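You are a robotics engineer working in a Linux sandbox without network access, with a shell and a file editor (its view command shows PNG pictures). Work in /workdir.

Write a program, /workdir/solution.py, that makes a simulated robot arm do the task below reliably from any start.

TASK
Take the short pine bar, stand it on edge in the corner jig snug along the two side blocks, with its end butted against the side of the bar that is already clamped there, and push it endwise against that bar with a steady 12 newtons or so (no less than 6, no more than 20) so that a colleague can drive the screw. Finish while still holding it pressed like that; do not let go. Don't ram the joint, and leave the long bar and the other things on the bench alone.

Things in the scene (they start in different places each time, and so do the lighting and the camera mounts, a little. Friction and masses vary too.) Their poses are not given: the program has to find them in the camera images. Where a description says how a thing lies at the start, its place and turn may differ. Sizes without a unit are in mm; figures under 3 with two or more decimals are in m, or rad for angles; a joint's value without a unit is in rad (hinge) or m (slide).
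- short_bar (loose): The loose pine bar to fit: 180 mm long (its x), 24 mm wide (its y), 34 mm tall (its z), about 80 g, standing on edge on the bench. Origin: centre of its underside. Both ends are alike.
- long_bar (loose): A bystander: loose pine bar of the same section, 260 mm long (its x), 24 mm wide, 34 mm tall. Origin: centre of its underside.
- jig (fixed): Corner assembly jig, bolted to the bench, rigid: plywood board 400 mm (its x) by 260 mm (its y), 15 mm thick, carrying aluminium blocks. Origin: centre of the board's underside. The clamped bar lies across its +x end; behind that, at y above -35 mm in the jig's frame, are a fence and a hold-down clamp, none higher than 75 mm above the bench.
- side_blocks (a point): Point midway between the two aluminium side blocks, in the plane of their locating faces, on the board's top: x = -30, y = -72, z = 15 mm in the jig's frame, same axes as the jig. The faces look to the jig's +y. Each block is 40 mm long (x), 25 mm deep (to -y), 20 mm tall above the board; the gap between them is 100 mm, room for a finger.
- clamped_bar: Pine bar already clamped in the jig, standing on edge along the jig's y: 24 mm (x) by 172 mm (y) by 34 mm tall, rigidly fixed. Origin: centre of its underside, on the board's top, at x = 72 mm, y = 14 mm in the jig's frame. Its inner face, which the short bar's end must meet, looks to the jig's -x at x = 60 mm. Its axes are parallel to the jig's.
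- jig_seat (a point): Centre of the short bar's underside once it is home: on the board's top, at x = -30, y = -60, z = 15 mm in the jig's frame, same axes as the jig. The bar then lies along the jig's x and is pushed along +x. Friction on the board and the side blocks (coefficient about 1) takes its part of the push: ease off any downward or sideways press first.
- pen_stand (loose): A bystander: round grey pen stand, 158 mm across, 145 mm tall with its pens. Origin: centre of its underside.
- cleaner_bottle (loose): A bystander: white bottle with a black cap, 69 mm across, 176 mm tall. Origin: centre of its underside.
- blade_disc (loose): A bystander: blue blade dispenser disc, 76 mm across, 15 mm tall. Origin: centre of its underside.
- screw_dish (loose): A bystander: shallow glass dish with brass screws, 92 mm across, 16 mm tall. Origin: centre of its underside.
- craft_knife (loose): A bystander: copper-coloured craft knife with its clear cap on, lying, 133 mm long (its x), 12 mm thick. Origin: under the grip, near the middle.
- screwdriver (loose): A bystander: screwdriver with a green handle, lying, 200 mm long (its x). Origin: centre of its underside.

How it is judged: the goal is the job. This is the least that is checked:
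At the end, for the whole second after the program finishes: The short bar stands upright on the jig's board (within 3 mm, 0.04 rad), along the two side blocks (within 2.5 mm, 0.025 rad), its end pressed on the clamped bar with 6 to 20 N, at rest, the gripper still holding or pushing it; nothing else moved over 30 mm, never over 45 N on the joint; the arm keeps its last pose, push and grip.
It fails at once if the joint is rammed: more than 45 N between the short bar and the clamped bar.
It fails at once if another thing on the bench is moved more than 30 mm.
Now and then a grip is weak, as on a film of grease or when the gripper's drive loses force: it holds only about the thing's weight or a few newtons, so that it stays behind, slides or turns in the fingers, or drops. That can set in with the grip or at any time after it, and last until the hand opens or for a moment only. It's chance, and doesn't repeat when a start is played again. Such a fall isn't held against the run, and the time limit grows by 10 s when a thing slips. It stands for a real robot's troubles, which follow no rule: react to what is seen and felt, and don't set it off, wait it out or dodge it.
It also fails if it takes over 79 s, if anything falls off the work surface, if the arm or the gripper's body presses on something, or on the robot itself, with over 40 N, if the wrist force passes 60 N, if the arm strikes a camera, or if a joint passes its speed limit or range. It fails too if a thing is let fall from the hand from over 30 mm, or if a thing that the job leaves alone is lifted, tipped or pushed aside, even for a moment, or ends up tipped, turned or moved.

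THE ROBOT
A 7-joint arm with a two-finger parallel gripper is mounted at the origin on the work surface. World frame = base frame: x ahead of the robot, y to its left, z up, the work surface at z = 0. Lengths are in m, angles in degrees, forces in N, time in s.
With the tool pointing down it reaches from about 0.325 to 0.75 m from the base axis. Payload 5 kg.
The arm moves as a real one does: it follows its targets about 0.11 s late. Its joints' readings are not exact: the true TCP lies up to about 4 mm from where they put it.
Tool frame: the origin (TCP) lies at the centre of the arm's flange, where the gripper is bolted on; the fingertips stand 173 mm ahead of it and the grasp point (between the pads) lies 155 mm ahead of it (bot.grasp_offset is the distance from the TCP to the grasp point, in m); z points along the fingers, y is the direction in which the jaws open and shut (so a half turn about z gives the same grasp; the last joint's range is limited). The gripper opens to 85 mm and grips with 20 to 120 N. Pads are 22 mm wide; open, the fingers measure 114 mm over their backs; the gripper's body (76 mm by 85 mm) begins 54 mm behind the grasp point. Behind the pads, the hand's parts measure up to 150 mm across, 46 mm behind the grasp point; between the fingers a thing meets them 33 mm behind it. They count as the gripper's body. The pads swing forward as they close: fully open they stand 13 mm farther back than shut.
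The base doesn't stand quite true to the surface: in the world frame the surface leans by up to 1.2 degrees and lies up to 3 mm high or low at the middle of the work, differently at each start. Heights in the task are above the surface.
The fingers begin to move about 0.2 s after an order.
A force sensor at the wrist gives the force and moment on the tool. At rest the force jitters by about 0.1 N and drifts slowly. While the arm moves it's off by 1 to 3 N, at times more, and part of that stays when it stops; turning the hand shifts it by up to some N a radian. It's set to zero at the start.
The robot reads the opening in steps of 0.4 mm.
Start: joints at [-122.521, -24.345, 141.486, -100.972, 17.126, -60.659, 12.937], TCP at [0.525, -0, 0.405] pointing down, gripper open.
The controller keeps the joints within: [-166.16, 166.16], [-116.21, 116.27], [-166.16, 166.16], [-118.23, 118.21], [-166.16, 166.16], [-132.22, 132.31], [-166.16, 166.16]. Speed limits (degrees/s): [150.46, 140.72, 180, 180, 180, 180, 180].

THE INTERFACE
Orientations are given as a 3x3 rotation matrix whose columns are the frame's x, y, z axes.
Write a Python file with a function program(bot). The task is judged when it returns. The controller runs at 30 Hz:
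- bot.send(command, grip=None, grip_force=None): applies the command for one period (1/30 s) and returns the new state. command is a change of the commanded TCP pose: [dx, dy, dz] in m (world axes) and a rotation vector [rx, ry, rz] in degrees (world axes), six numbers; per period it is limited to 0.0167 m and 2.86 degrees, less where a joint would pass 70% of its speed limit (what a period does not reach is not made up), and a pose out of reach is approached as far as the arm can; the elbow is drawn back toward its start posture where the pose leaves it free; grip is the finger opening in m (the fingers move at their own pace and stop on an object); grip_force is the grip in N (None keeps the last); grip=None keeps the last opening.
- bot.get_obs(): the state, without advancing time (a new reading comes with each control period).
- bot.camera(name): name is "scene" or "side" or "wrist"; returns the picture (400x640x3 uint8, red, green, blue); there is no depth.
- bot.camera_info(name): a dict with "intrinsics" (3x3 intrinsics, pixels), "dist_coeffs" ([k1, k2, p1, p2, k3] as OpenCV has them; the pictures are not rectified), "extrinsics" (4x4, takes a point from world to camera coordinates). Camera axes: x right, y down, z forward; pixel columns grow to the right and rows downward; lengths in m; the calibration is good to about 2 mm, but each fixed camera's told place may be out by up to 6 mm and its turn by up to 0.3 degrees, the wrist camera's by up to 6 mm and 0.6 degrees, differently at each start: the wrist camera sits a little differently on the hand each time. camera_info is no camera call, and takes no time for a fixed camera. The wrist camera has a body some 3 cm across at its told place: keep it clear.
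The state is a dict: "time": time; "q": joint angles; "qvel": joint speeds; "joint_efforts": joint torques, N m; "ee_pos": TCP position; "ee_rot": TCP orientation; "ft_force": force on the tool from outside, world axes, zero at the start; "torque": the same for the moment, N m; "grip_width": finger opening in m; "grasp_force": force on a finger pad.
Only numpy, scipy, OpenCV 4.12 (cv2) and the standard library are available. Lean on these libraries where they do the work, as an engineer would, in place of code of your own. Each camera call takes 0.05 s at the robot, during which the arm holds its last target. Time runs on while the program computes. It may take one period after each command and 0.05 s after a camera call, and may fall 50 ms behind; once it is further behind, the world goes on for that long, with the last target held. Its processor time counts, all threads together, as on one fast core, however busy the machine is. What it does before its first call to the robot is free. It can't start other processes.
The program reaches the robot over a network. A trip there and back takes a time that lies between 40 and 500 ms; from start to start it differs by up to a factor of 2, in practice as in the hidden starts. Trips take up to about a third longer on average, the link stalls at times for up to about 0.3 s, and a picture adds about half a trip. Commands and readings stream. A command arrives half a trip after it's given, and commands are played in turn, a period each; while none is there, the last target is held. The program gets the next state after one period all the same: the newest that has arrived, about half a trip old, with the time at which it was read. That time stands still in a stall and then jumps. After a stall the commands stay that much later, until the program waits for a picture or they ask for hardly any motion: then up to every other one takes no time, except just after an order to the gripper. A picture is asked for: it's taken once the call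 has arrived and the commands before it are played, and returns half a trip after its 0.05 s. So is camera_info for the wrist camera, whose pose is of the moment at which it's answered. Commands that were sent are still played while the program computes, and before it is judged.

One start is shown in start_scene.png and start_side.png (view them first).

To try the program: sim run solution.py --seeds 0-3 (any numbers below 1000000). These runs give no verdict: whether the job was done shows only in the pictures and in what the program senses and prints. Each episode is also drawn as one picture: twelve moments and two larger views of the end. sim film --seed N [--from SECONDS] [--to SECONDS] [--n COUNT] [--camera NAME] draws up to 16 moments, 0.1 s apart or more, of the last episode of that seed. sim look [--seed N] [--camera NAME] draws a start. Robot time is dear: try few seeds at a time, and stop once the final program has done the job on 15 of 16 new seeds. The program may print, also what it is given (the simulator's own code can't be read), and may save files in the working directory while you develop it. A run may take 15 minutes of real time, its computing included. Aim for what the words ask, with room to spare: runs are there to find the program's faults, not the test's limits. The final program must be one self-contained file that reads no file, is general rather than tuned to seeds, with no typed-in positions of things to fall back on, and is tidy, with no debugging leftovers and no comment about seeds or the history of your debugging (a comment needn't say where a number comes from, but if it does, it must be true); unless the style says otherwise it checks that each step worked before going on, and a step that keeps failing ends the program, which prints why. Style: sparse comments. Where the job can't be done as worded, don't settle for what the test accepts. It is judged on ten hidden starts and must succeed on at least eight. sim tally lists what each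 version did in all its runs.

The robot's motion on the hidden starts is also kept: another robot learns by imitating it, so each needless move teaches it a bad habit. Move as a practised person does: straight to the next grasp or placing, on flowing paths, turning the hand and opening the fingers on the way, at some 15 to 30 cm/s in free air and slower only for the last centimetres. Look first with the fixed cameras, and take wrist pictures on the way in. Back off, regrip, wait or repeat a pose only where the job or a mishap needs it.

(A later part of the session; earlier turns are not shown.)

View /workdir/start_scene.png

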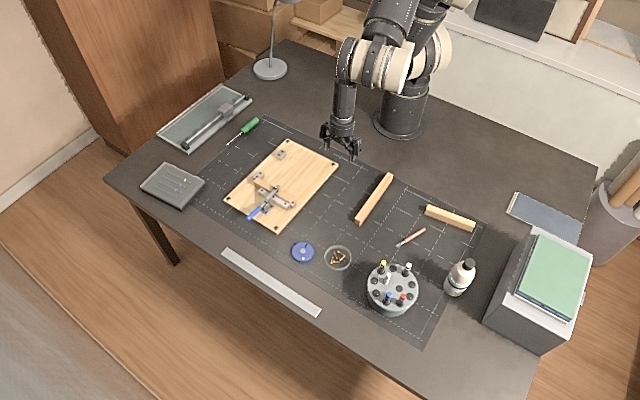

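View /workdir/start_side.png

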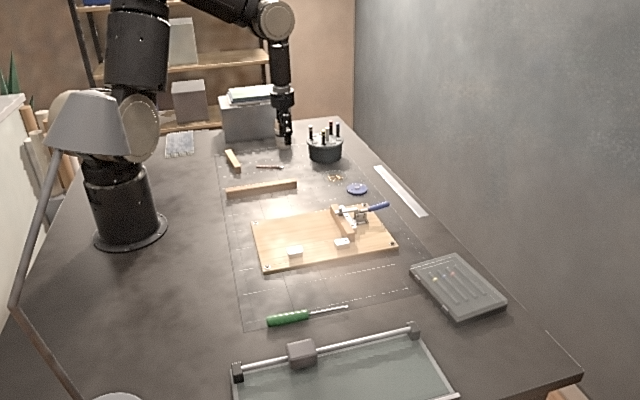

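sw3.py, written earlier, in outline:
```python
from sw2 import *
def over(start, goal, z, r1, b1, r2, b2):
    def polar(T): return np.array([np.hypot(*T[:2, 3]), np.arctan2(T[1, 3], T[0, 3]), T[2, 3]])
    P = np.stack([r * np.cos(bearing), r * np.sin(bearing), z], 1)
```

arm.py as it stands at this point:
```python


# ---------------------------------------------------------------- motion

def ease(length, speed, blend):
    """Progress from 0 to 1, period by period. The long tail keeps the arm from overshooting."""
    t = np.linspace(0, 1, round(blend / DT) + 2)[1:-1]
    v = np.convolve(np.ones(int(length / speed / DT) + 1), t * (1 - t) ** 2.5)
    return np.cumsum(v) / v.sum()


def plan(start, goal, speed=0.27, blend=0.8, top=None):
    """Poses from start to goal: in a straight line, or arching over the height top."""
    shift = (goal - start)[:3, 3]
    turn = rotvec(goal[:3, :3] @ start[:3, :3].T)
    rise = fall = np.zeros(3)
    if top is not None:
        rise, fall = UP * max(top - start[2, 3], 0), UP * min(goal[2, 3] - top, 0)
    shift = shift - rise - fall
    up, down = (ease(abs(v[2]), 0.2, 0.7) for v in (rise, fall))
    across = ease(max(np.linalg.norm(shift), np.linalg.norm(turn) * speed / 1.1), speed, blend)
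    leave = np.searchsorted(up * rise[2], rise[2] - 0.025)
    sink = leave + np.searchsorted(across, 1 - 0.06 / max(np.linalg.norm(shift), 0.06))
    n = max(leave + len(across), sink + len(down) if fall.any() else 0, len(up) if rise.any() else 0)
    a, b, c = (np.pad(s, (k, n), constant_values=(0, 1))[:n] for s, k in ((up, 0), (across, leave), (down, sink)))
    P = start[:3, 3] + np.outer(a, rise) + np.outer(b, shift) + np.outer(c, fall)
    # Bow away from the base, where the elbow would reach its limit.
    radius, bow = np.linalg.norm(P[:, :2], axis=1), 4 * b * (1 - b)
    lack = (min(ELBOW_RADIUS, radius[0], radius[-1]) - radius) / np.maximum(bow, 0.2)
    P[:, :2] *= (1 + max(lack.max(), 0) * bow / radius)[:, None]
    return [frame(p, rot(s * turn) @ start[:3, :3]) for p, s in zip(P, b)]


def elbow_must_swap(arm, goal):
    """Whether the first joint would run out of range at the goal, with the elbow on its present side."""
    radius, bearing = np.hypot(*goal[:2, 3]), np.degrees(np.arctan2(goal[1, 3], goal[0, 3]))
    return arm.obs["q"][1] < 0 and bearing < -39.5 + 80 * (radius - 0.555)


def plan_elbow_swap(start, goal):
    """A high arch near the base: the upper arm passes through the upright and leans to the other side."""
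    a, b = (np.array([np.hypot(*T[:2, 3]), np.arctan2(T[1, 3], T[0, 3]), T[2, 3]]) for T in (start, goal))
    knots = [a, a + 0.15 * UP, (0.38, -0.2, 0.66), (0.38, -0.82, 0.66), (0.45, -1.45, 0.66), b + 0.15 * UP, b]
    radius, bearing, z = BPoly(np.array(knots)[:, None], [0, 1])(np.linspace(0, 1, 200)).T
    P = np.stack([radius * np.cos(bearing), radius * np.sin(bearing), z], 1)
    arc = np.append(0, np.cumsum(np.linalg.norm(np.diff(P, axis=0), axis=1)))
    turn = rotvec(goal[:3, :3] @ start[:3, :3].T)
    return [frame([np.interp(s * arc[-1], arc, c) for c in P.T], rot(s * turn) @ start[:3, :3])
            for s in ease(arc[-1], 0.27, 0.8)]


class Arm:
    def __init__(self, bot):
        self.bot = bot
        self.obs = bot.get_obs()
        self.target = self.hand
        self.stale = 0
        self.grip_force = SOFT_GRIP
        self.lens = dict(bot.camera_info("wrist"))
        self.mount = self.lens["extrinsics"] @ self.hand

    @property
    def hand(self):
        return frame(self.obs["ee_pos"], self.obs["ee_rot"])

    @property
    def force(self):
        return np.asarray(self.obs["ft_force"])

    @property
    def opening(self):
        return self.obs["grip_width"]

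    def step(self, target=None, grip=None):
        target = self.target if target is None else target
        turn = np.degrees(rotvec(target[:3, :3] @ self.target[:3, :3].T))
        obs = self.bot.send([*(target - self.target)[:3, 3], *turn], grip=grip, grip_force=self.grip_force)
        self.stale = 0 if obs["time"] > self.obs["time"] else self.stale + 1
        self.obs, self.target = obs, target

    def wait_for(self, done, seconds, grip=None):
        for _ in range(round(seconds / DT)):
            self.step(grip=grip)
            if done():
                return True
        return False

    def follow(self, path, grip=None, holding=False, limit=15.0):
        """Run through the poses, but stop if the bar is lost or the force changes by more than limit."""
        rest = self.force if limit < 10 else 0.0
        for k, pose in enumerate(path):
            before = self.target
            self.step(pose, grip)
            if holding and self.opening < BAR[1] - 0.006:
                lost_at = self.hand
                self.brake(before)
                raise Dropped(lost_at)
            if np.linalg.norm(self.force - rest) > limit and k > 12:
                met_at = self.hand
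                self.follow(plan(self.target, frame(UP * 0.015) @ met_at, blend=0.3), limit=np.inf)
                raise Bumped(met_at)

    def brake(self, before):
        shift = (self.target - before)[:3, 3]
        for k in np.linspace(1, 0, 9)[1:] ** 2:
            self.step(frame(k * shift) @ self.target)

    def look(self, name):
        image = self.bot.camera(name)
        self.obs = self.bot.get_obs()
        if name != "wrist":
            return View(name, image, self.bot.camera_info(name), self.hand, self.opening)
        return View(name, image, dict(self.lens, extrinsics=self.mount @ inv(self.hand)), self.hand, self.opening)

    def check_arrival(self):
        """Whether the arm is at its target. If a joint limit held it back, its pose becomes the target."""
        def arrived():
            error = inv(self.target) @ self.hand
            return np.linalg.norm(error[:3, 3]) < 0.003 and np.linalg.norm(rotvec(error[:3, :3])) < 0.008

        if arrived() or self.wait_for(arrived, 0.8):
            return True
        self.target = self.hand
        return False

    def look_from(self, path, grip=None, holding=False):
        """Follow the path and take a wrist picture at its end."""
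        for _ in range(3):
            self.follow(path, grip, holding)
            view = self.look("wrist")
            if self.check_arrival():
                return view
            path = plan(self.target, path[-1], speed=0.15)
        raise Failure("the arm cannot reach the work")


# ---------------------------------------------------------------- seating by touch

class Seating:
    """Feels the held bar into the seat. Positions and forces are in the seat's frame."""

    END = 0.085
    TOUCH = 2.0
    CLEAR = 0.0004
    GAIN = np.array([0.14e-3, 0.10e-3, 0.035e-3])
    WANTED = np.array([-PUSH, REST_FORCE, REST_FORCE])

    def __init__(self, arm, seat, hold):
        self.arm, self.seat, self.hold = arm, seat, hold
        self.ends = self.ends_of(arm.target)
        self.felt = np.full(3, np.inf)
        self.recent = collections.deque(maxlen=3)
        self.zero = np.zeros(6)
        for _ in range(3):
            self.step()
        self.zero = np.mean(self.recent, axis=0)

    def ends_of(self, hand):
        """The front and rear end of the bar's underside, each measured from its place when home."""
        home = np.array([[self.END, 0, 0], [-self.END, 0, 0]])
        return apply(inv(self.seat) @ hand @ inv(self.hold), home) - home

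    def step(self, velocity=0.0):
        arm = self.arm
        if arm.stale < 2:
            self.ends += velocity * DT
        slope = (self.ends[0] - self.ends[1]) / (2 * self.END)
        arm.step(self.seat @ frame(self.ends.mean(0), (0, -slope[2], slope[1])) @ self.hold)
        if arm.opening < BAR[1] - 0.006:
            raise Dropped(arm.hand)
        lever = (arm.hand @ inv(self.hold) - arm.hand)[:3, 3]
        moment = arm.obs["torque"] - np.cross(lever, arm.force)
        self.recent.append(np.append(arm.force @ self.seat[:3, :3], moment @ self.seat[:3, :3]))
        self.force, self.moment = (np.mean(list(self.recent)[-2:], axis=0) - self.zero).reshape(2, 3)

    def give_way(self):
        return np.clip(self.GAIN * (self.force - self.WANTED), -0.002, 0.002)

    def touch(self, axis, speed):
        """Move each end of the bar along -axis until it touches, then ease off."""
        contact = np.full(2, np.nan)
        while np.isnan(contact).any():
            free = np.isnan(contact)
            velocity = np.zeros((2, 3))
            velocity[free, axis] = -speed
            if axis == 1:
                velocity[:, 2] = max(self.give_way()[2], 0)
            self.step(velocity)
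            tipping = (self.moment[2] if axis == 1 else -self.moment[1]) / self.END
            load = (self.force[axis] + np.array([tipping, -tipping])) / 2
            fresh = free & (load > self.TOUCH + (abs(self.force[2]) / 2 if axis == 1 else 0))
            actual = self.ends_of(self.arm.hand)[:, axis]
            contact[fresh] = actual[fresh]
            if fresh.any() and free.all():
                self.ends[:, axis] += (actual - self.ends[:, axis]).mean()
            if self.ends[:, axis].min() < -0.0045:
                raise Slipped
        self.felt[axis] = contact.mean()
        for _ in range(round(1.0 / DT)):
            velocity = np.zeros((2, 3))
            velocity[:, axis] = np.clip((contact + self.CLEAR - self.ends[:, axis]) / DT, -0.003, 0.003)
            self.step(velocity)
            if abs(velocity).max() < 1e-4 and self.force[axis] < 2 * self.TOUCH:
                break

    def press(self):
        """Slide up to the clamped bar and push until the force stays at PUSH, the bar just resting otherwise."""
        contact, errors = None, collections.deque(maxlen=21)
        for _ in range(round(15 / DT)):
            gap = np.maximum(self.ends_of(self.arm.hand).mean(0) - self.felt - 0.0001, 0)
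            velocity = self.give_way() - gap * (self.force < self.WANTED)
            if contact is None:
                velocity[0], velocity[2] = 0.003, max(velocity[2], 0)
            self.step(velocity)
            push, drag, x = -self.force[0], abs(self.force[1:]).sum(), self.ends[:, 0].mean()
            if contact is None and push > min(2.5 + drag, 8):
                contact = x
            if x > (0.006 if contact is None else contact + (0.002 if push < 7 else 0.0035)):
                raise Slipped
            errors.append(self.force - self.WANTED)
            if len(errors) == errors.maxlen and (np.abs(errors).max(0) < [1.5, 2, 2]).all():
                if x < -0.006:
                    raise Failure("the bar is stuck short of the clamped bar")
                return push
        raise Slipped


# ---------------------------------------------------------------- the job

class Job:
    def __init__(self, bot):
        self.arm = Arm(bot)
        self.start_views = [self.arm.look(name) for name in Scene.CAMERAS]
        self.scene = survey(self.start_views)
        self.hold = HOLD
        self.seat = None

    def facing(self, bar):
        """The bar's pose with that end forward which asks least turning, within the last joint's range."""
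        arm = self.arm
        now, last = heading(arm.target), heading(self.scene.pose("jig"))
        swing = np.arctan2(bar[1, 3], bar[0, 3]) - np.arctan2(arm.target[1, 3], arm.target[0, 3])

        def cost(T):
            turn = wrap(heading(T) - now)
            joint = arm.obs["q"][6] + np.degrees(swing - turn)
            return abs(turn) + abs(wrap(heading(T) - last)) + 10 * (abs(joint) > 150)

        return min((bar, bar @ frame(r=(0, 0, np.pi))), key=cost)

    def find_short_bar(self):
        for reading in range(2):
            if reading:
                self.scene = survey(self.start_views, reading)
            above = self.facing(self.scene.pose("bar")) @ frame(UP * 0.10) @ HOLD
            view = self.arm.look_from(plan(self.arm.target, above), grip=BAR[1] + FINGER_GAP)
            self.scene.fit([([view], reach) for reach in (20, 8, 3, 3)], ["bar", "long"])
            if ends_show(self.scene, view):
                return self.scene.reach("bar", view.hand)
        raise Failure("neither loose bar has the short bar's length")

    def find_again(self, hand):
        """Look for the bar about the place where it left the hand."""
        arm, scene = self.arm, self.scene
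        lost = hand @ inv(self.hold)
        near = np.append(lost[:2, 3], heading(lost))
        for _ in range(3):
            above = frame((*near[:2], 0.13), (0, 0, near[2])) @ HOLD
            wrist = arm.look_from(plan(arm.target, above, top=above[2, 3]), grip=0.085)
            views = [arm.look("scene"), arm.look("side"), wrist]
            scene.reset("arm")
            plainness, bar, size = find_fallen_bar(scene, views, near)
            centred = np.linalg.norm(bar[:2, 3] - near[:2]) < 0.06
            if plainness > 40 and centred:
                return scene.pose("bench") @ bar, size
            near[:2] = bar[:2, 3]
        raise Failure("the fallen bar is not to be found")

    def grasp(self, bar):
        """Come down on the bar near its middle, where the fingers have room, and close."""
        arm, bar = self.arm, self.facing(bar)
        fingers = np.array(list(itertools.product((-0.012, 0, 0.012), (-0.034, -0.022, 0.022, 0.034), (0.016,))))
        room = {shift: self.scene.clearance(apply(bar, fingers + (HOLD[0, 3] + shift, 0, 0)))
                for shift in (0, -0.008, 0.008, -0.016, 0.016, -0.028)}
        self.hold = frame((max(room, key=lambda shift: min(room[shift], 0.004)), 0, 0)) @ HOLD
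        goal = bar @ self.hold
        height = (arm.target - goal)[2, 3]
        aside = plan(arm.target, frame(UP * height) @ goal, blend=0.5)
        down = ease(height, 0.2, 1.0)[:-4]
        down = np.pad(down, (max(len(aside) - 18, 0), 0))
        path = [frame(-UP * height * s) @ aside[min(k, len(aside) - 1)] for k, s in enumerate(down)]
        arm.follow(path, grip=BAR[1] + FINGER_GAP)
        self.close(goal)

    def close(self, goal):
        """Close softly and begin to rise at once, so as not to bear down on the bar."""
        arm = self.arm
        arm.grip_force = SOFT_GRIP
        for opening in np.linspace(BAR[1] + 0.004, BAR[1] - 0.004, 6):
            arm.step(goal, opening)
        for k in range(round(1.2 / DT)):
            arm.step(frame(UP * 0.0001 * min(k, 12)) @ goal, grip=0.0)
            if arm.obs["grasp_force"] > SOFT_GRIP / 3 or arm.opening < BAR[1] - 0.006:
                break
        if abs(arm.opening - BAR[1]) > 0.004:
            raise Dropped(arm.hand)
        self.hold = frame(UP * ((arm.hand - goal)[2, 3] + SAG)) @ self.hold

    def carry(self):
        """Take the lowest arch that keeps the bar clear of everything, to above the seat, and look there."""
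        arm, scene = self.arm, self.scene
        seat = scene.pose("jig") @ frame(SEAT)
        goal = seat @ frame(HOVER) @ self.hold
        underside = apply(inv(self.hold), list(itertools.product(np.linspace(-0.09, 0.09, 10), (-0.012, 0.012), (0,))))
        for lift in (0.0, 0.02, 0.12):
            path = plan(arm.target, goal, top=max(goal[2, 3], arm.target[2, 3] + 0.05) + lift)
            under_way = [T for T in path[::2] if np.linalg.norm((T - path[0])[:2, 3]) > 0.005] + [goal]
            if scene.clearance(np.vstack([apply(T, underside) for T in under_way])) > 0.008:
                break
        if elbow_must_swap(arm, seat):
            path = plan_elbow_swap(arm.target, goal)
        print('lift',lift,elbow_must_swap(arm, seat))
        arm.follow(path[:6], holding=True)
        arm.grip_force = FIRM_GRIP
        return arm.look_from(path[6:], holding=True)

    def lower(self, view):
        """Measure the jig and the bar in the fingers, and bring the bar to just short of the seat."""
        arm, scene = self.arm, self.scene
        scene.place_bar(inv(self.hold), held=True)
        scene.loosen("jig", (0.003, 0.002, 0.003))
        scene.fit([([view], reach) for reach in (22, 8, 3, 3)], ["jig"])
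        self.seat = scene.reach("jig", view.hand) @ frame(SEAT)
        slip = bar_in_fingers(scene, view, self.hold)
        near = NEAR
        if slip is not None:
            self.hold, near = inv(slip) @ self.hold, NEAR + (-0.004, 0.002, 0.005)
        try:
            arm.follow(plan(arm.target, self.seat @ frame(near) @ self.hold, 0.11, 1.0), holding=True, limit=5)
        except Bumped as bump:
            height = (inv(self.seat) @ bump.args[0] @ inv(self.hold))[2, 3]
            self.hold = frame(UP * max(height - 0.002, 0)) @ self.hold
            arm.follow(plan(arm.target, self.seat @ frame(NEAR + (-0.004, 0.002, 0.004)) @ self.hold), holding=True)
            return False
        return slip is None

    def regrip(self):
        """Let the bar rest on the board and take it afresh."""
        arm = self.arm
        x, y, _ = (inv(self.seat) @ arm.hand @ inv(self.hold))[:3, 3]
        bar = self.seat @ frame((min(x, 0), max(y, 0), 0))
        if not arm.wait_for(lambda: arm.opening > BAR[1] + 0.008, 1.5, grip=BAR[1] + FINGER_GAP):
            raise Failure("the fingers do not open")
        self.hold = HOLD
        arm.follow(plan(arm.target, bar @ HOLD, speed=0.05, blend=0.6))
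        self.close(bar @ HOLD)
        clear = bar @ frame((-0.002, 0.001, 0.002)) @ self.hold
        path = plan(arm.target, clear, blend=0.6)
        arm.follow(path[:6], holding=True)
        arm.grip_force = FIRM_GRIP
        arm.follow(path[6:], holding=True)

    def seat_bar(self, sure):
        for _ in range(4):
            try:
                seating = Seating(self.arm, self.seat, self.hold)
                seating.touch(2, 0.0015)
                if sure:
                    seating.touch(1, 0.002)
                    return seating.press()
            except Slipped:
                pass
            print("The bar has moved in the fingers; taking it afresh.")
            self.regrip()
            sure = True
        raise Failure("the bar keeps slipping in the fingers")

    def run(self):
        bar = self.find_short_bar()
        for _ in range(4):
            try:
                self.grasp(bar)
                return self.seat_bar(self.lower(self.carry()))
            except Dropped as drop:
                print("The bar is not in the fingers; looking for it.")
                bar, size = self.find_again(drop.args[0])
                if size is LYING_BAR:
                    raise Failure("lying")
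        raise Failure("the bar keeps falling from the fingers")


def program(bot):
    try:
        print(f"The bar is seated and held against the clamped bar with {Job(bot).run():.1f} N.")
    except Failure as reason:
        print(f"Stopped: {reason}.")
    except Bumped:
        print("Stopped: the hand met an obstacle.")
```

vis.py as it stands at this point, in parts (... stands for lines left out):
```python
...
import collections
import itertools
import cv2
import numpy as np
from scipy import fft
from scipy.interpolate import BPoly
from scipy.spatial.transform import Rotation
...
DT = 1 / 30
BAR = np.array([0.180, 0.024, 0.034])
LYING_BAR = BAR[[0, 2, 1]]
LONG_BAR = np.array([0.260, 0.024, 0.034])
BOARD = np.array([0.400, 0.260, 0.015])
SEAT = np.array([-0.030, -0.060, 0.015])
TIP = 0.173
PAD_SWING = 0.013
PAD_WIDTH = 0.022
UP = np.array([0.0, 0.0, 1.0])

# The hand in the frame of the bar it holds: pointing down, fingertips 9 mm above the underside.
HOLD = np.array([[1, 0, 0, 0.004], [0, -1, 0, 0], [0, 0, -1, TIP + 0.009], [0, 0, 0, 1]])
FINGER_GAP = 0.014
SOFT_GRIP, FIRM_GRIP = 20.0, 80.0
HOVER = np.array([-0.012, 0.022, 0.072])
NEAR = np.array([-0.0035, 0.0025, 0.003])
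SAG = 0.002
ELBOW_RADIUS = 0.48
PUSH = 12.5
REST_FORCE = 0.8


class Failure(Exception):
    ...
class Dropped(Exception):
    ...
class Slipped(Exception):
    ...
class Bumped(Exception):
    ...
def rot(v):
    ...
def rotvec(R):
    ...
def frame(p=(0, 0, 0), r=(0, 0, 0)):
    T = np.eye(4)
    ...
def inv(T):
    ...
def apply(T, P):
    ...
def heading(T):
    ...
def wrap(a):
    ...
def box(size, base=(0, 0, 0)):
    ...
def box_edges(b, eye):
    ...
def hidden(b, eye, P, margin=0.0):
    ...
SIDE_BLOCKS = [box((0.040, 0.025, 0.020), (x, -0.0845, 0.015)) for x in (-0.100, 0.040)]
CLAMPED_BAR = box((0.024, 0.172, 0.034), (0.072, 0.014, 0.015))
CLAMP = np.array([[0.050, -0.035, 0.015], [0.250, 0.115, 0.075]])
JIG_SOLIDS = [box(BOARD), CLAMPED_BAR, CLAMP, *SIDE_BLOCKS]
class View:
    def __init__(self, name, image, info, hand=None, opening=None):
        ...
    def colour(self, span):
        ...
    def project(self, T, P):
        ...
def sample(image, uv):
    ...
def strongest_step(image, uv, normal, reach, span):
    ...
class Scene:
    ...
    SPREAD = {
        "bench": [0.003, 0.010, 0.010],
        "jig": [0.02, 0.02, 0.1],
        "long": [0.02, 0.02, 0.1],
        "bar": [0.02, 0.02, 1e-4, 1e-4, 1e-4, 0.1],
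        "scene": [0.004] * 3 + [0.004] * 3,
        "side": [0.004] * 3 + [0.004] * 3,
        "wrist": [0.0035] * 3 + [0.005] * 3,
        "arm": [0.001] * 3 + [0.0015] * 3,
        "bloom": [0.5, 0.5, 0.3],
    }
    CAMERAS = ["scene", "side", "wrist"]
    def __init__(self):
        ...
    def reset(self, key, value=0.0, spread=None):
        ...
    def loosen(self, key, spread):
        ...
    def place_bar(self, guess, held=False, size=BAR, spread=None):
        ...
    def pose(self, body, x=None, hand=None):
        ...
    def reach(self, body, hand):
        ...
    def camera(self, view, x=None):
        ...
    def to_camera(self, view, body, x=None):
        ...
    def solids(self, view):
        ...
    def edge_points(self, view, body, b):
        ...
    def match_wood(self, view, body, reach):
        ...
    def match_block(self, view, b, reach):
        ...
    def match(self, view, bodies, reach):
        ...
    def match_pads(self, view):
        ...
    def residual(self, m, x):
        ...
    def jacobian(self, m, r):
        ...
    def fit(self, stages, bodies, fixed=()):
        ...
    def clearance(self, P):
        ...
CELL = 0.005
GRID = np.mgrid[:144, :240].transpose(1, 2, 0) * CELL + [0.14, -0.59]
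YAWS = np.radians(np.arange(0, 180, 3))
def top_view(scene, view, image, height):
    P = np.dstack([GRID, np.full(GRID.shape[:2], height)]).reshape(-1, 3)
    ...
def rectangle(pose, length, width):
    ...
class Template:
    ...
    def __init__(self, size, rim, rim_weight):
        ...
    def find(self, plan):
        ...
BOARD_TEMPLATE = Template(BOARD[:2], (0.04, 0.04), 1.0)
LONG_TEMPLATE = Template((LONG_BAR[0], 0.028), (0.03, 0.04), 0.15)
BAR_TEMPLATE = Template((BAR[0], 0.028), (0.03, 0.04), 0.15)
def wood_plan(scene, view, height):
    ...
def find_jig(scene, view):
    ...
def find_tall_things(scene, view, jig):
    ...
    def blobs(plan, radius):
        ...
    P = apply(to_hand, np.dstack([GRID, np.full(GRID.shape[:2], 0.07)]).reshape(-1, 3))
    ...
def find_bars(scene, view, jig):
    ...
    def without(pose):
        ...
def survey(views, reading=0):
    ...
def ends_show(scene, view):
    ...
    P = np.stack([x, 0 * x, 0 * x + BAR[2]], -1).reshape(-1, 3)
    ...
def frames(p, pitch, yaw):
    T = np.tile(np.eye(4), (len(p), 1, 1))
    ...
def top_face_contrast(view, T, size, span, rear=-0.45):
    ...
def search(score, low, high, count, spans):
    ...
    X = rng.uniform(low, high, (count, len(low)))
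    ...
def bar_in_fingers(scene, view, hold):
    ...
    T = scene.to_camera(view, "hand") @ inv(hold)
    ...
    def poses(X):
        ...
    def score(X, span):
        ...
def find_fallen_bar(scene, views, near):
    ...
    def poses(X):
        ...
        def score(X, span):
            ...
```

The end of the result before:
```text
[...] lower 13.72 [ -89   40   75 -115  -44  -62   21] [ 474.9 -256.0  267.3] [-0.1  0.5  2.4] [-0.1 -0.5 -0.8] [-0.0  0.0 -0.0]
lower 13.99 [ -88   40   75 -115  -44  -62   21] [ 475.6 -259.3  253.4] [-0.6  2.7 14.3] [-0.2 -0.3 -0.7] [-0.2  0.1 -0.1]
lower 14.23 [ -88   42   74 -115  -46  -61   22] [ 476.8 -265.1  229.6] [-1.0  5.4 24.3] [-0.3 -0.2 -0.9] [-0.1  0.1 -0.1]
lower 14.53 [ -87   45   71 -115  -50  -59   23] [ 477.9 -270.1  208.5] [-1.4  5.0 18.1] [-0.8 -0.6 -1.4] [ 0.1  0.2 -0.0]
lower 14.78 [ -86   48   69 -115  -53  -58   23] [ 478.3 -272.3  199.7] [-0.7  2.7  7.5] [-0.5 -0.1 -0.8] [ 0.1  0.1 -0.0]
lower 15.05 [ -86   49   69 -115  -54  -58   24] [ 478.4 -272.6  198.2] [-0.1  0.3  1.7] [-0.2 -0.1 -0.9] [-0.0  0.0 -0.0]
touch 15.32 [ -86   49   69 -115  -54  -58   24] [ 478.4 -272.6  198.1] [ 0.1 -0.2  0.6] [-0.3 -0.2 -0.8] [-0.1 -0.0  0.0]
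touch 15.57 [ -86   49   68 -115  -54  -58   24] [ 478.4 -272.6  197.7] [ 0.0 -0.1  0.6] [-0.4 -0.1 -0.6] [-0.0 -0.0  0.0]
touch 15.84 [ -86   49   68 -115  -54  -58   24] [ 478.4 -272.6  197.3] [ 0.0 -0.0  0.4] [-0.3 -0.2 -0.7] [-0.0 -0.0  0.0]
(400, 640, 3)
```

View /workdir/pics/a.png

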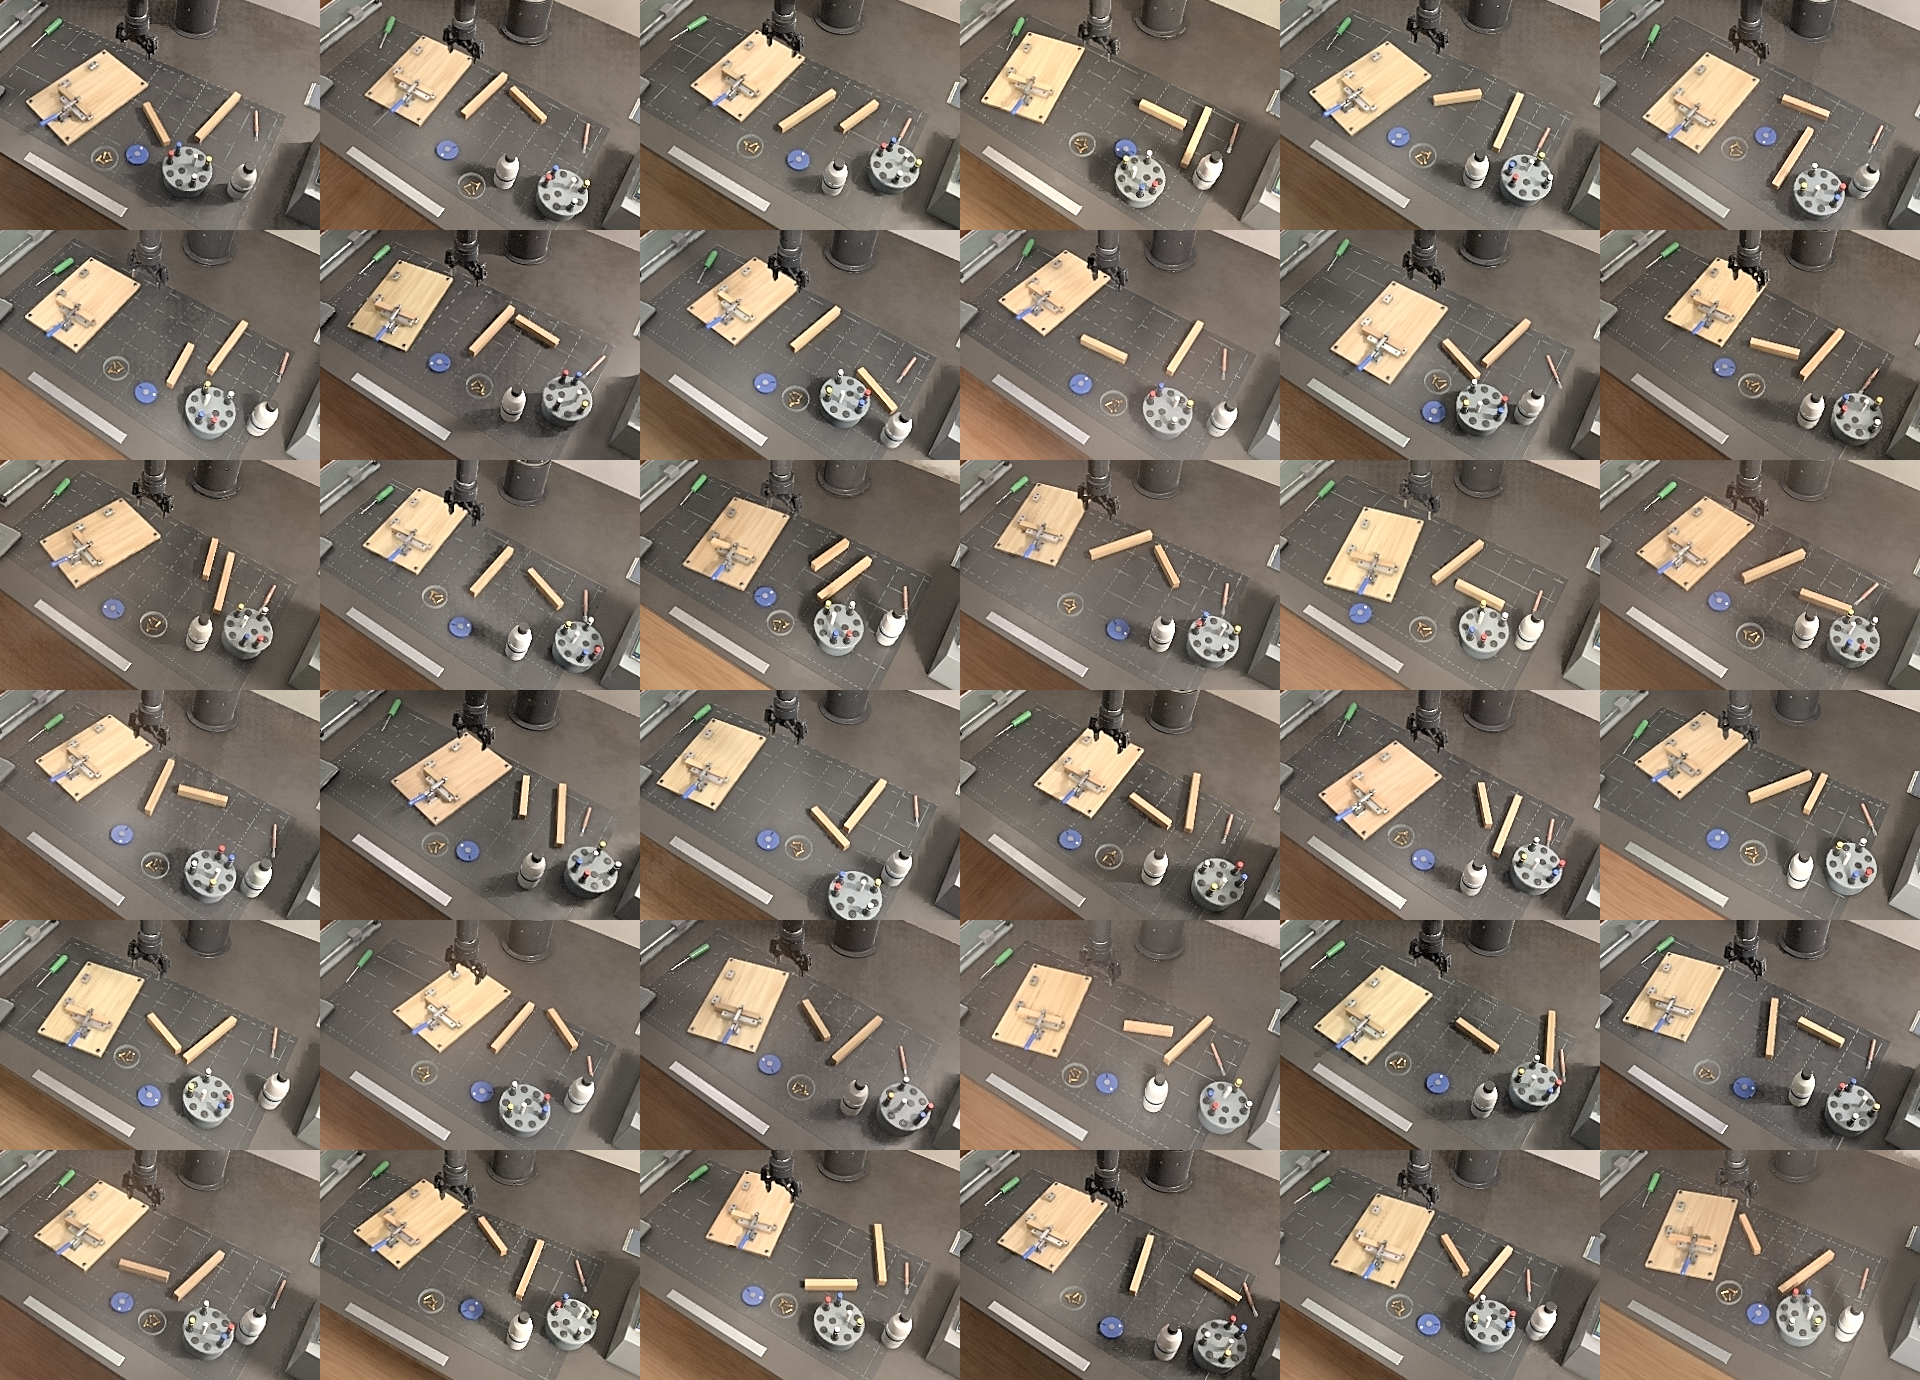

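```bash
cd /workdir; python3 - <<'E'
s=open('arm.py').read()
s=s.replace("if abs(velocity).max() < 1e-4 and self.force[axis] < 2 * self.TOUCH:","if abs(velocity).max() < 1e-4 and self.force[2] < 2 * self.TOUCH:")
s=s.replace("maxlen=21","maxlen=18").replace("[1.5, 2, 2]","[1.8, 2, 2]")
s=s.replace("knots = [a, a + 0.15 * UP, (0.38","knots = [a, a + 0.15 * UP, a + 0.3 * UP, (0.38")
open('arm.py','w').write(s)
s=open('vis.py').read()
s=s.replace("[-0.0035, 0.0025, 0.003]","[-0.003, 0.0022, 0.0027]")
open('vis.py','w').write(s)
E
sed -i 's/(0.38, -0.2, 0.66), (0.38, -0.82, 0.66), (0.45, -1.45, 0.66), b/(0.36, -0.3, 0.68), (0.36, -0.85, 0.68), (0.45, -1.45, 0.66), b/' arm.py
python3 - <<'E'
from sw3 import *
exec(open('arm.py').read().split('class Arm')[0])
for k,B,H,E,q in CASES:
    p=plan_elbow_swap(B,H);Q=sim(q,p+plan(H,E,.1),k);print(Q[-1],abs(np.diff(Q,axis=0)).max(),len(p)/30,[(T-B)[:3,3]*1000 for T in p[14:40:8]])
E
cat vis.py arm.py dev.py > e1.py; sim run e1.py --seeds 108,116,112,117 | grep -v drawn
```

```text
[ -89.   51.   74. -116.  -57.  -62.   23.] 2.7057468479680864 5.466666666666667 [array([ 1., -3., 63.]), array([  8., -23., 130.]), array([ 20., -61., 190.]), array([  31., -111.,  240.])]
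[ -79.   54.   72. -105.  -57.  -67.   23.] 4.793547692914515 5.266666666666667 [array([-1., -3., 63.]), array([ -5., -21., 131.]), array([-13., -57., 192.]), array([ -26., -103.,  245.])]
[ -79.   41.   56. -118.  -47.  -47.   15.] 4.559543289977839 4.8 [array([-1., -2., 63.]), array([ -4., -13., 132.]), array([-11., -39., 198.]), array([-22., -76., 258.])]
[ -81.   57.   76. -106.  -60.  -70.   25.] 1.9520623718456847 5.9 [array([ 2., -4., 63.]), array([ 11., -28., 128.]), array([ 26., -71., 183.]), array([  41., -124.,  228.])]
[ -84.   54.   75. -110.  -59.  -67.   25.] 2.0829356924132156 4.966666666666667 [array([-1., -2., 63.]), array([ -6., -15., 132.]), array([-18., -43., 197.]), array([-34., -83., 254.])]
[ -87.   50.   73. -116.  -57.  -61.   25.] 3.768311548814765 5.5 [array([ 1., -3., 63.]), array([ 10., -22., 130.]), array([ 24., -59., 189.]), array([  39., -108.,  239.])]
seed 108: ran (21.95 s, 0.58 s of it while the program computed)
  peaks (forces smoothed over 0.04 s; joint_speed as a share of its limit): {'wrist_N': 11.78, 'joint_speed': 0.24}
  printed:
    log 59904
    lift 0.0 False
    inhand 12.02 11.88 [  3.98   0.11  -1.74 -73.96   3.49] [  0.13   0.38   0.74 -25.    -1.76]
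    touch 14.2 [-3.    2.2   0.98 -3.    2.2   0.2 ] [ 0.05 -0.59  0.4 ] [0.09 0.06 0.  ]
    touch 16.6 [-3.    0.12  0.98 -3.   -0.02  0.2 ] [-0.98  5.77 -0.65] [ 0.11  0.02 -0.03]
    press 19.3 [ 1.7  -0.57  1.02  1.7  -0.71  0.24] [-11.64   0.96   2.28] [ 0.03 -0.29  0.08]
    The bar is seated and held against the clamped bar with 11.6 N.
    after [-11.35   0.97   1.53] [-11.57   0.83   1.2 ] [-11.25   1.14   1.66]
    qmax [164.  63. 162. 115.  40.  64.  33.] {'find_short_bar': 2, 'grasp': 2, 'close': 10, 'carry': 6, 'lower': 2, 'seat_bar': 1, 'touch': 10, 'press': 12, 'after': 12}
seed 116: ran (21.69 s, 1.08 s of it while the program computed)
  peaks (forces smoothed over 0.04 s; joint_speed as a share of its limit): {'wrist_N': 12.32, 'joint_speed': 0.27}
  printed:
    log 60485
    lift 0.0 False
    inhand 12.36 12.53 [ -0.49   0.16   1.41 -35.75  -3.41] [-0.33  0.28  1.39  6.66 -1.65]
    touch 14.3 [-3.    2.2   0.35 -3.    2.2   0.34] [-1.86  2.07 10.27] [-0.08 -0.01 -0.01]
    touch 16.6 [-3.    0.25  0.46 -3.   -0.14  0.44] [1.67 7.18 0.79] [0.01 0.06 0.06]
    press 19.1 [ 1.4  -0.26  0.49  1.4  -0.65  0.47] [-11.99   1.26   2.03] [-0.02 -0.17  0.12]
    The bar is seated and held against the clamped bar with 12.0 N.
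    after [-12.11   2.     1.48] [-12.36   2.     1.21] [-12.03   2.5    1.76]
    qmax [159.  56. 163. 101.  33.  61.  56.] {'find_short_bar': 4, 'grasp': 4, 'close': 11, 'carry': 6, 'lower': 2, 'seat_bar': 1, 'touch': 10, 'press': 12, 'after': 13}
seed 112: ran (21.04 s, 0.59 s of it while the program computed)
  peaks (forces smoothed over 0.04 s; joint_speed as a share of its limit): {'wrist_N': 22.68, 'joint_speed': 0.48}
  printed:
    log 2690
    lift 0.0 False
    inhand 11.25 11.27 [ -0.74  -0.77  -2.22 -48.56   8.  ] [-1.38 -0.32 -0.01 21.89 -1.46]
    touch 13.1 [-3.    2.2  -0.62 -3.    2.2  -0.58] [-0.11 -0.63  2.81] [-0.06  0.22  0.06]
    touch 15.8 [-3.   -0.63 -0.59 -3.   -0.72 -0.55] [-0.13  2.76 -0.48] [-0.04  0.01 -0.21]
    press 18.4 [ 1.04 -1.06 -0.55  1.04 -1.15 -0.51] [-11.7    1.2    2.41] [-0.   -0.07  0.09]
    The bar is seated and held against the clamped bar with 11.7 N.
    after [-11.51   0.59   1.9 ] [-11.71   0.59   1.67] [-11.44   1.25   2.05]
    qmax [158.  56. 146. 118.  61.  61.  21.] {'find_short_bar': 2, 'grasp': 1, 'close': 23, 'carry': 24, 'lower': 2, 'seat_bar': 1, 'touch': 11, 'press': 12, 'after': 12}
seed 117: ran (24.56 s, 0.57 s of it while the program computed)
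  peaks (forces smoothed over 0.04 s; joint_speed as a share of its limit): {'wrist_N': 17.34, 'joint_speed': 0.39}
  printed:
    log 10127
    lift 0.12 False
    inhand 10.78 11.32 [   6.04    0.32    0.37 -305.79   -7.52] [  0.02   0.13   2.   -25.     3.09]
    touch 17.1 [-3.   2.2 -2.1 -3.   2.2 -2. ] [-0.89  0.11  2.62] [-0.08  0.26  0.02]
    touch 19.6 [-3.    0.51 -2.09 -3.    0.08 -1.99] [ 0.43  8.66 -0.74] [-0.06  0.09 -0.06]
    press 21.8 [ 0.7   0.59 -2.03  0.7   0.16 -1.93] [-11.9    1.46   2.31] [-0.   -0.15  0.12]
    The bar is seated and held against the clamped bar with 11.9 N.
    after [-12.33   0.95   2.14] [-12.54   0.39   1.66] [-12.17   0.95   2.14]
    qmax [165.  59. 159. 103.  42.  67. 117.] {'find_short_bar': 6, 'grasp': 6, 'close': 8, 'carry': 6, 'lower': 1, 'seat_bar': 1, 'touch': 18, 'press': 13, 'after': 13}
4 run
```

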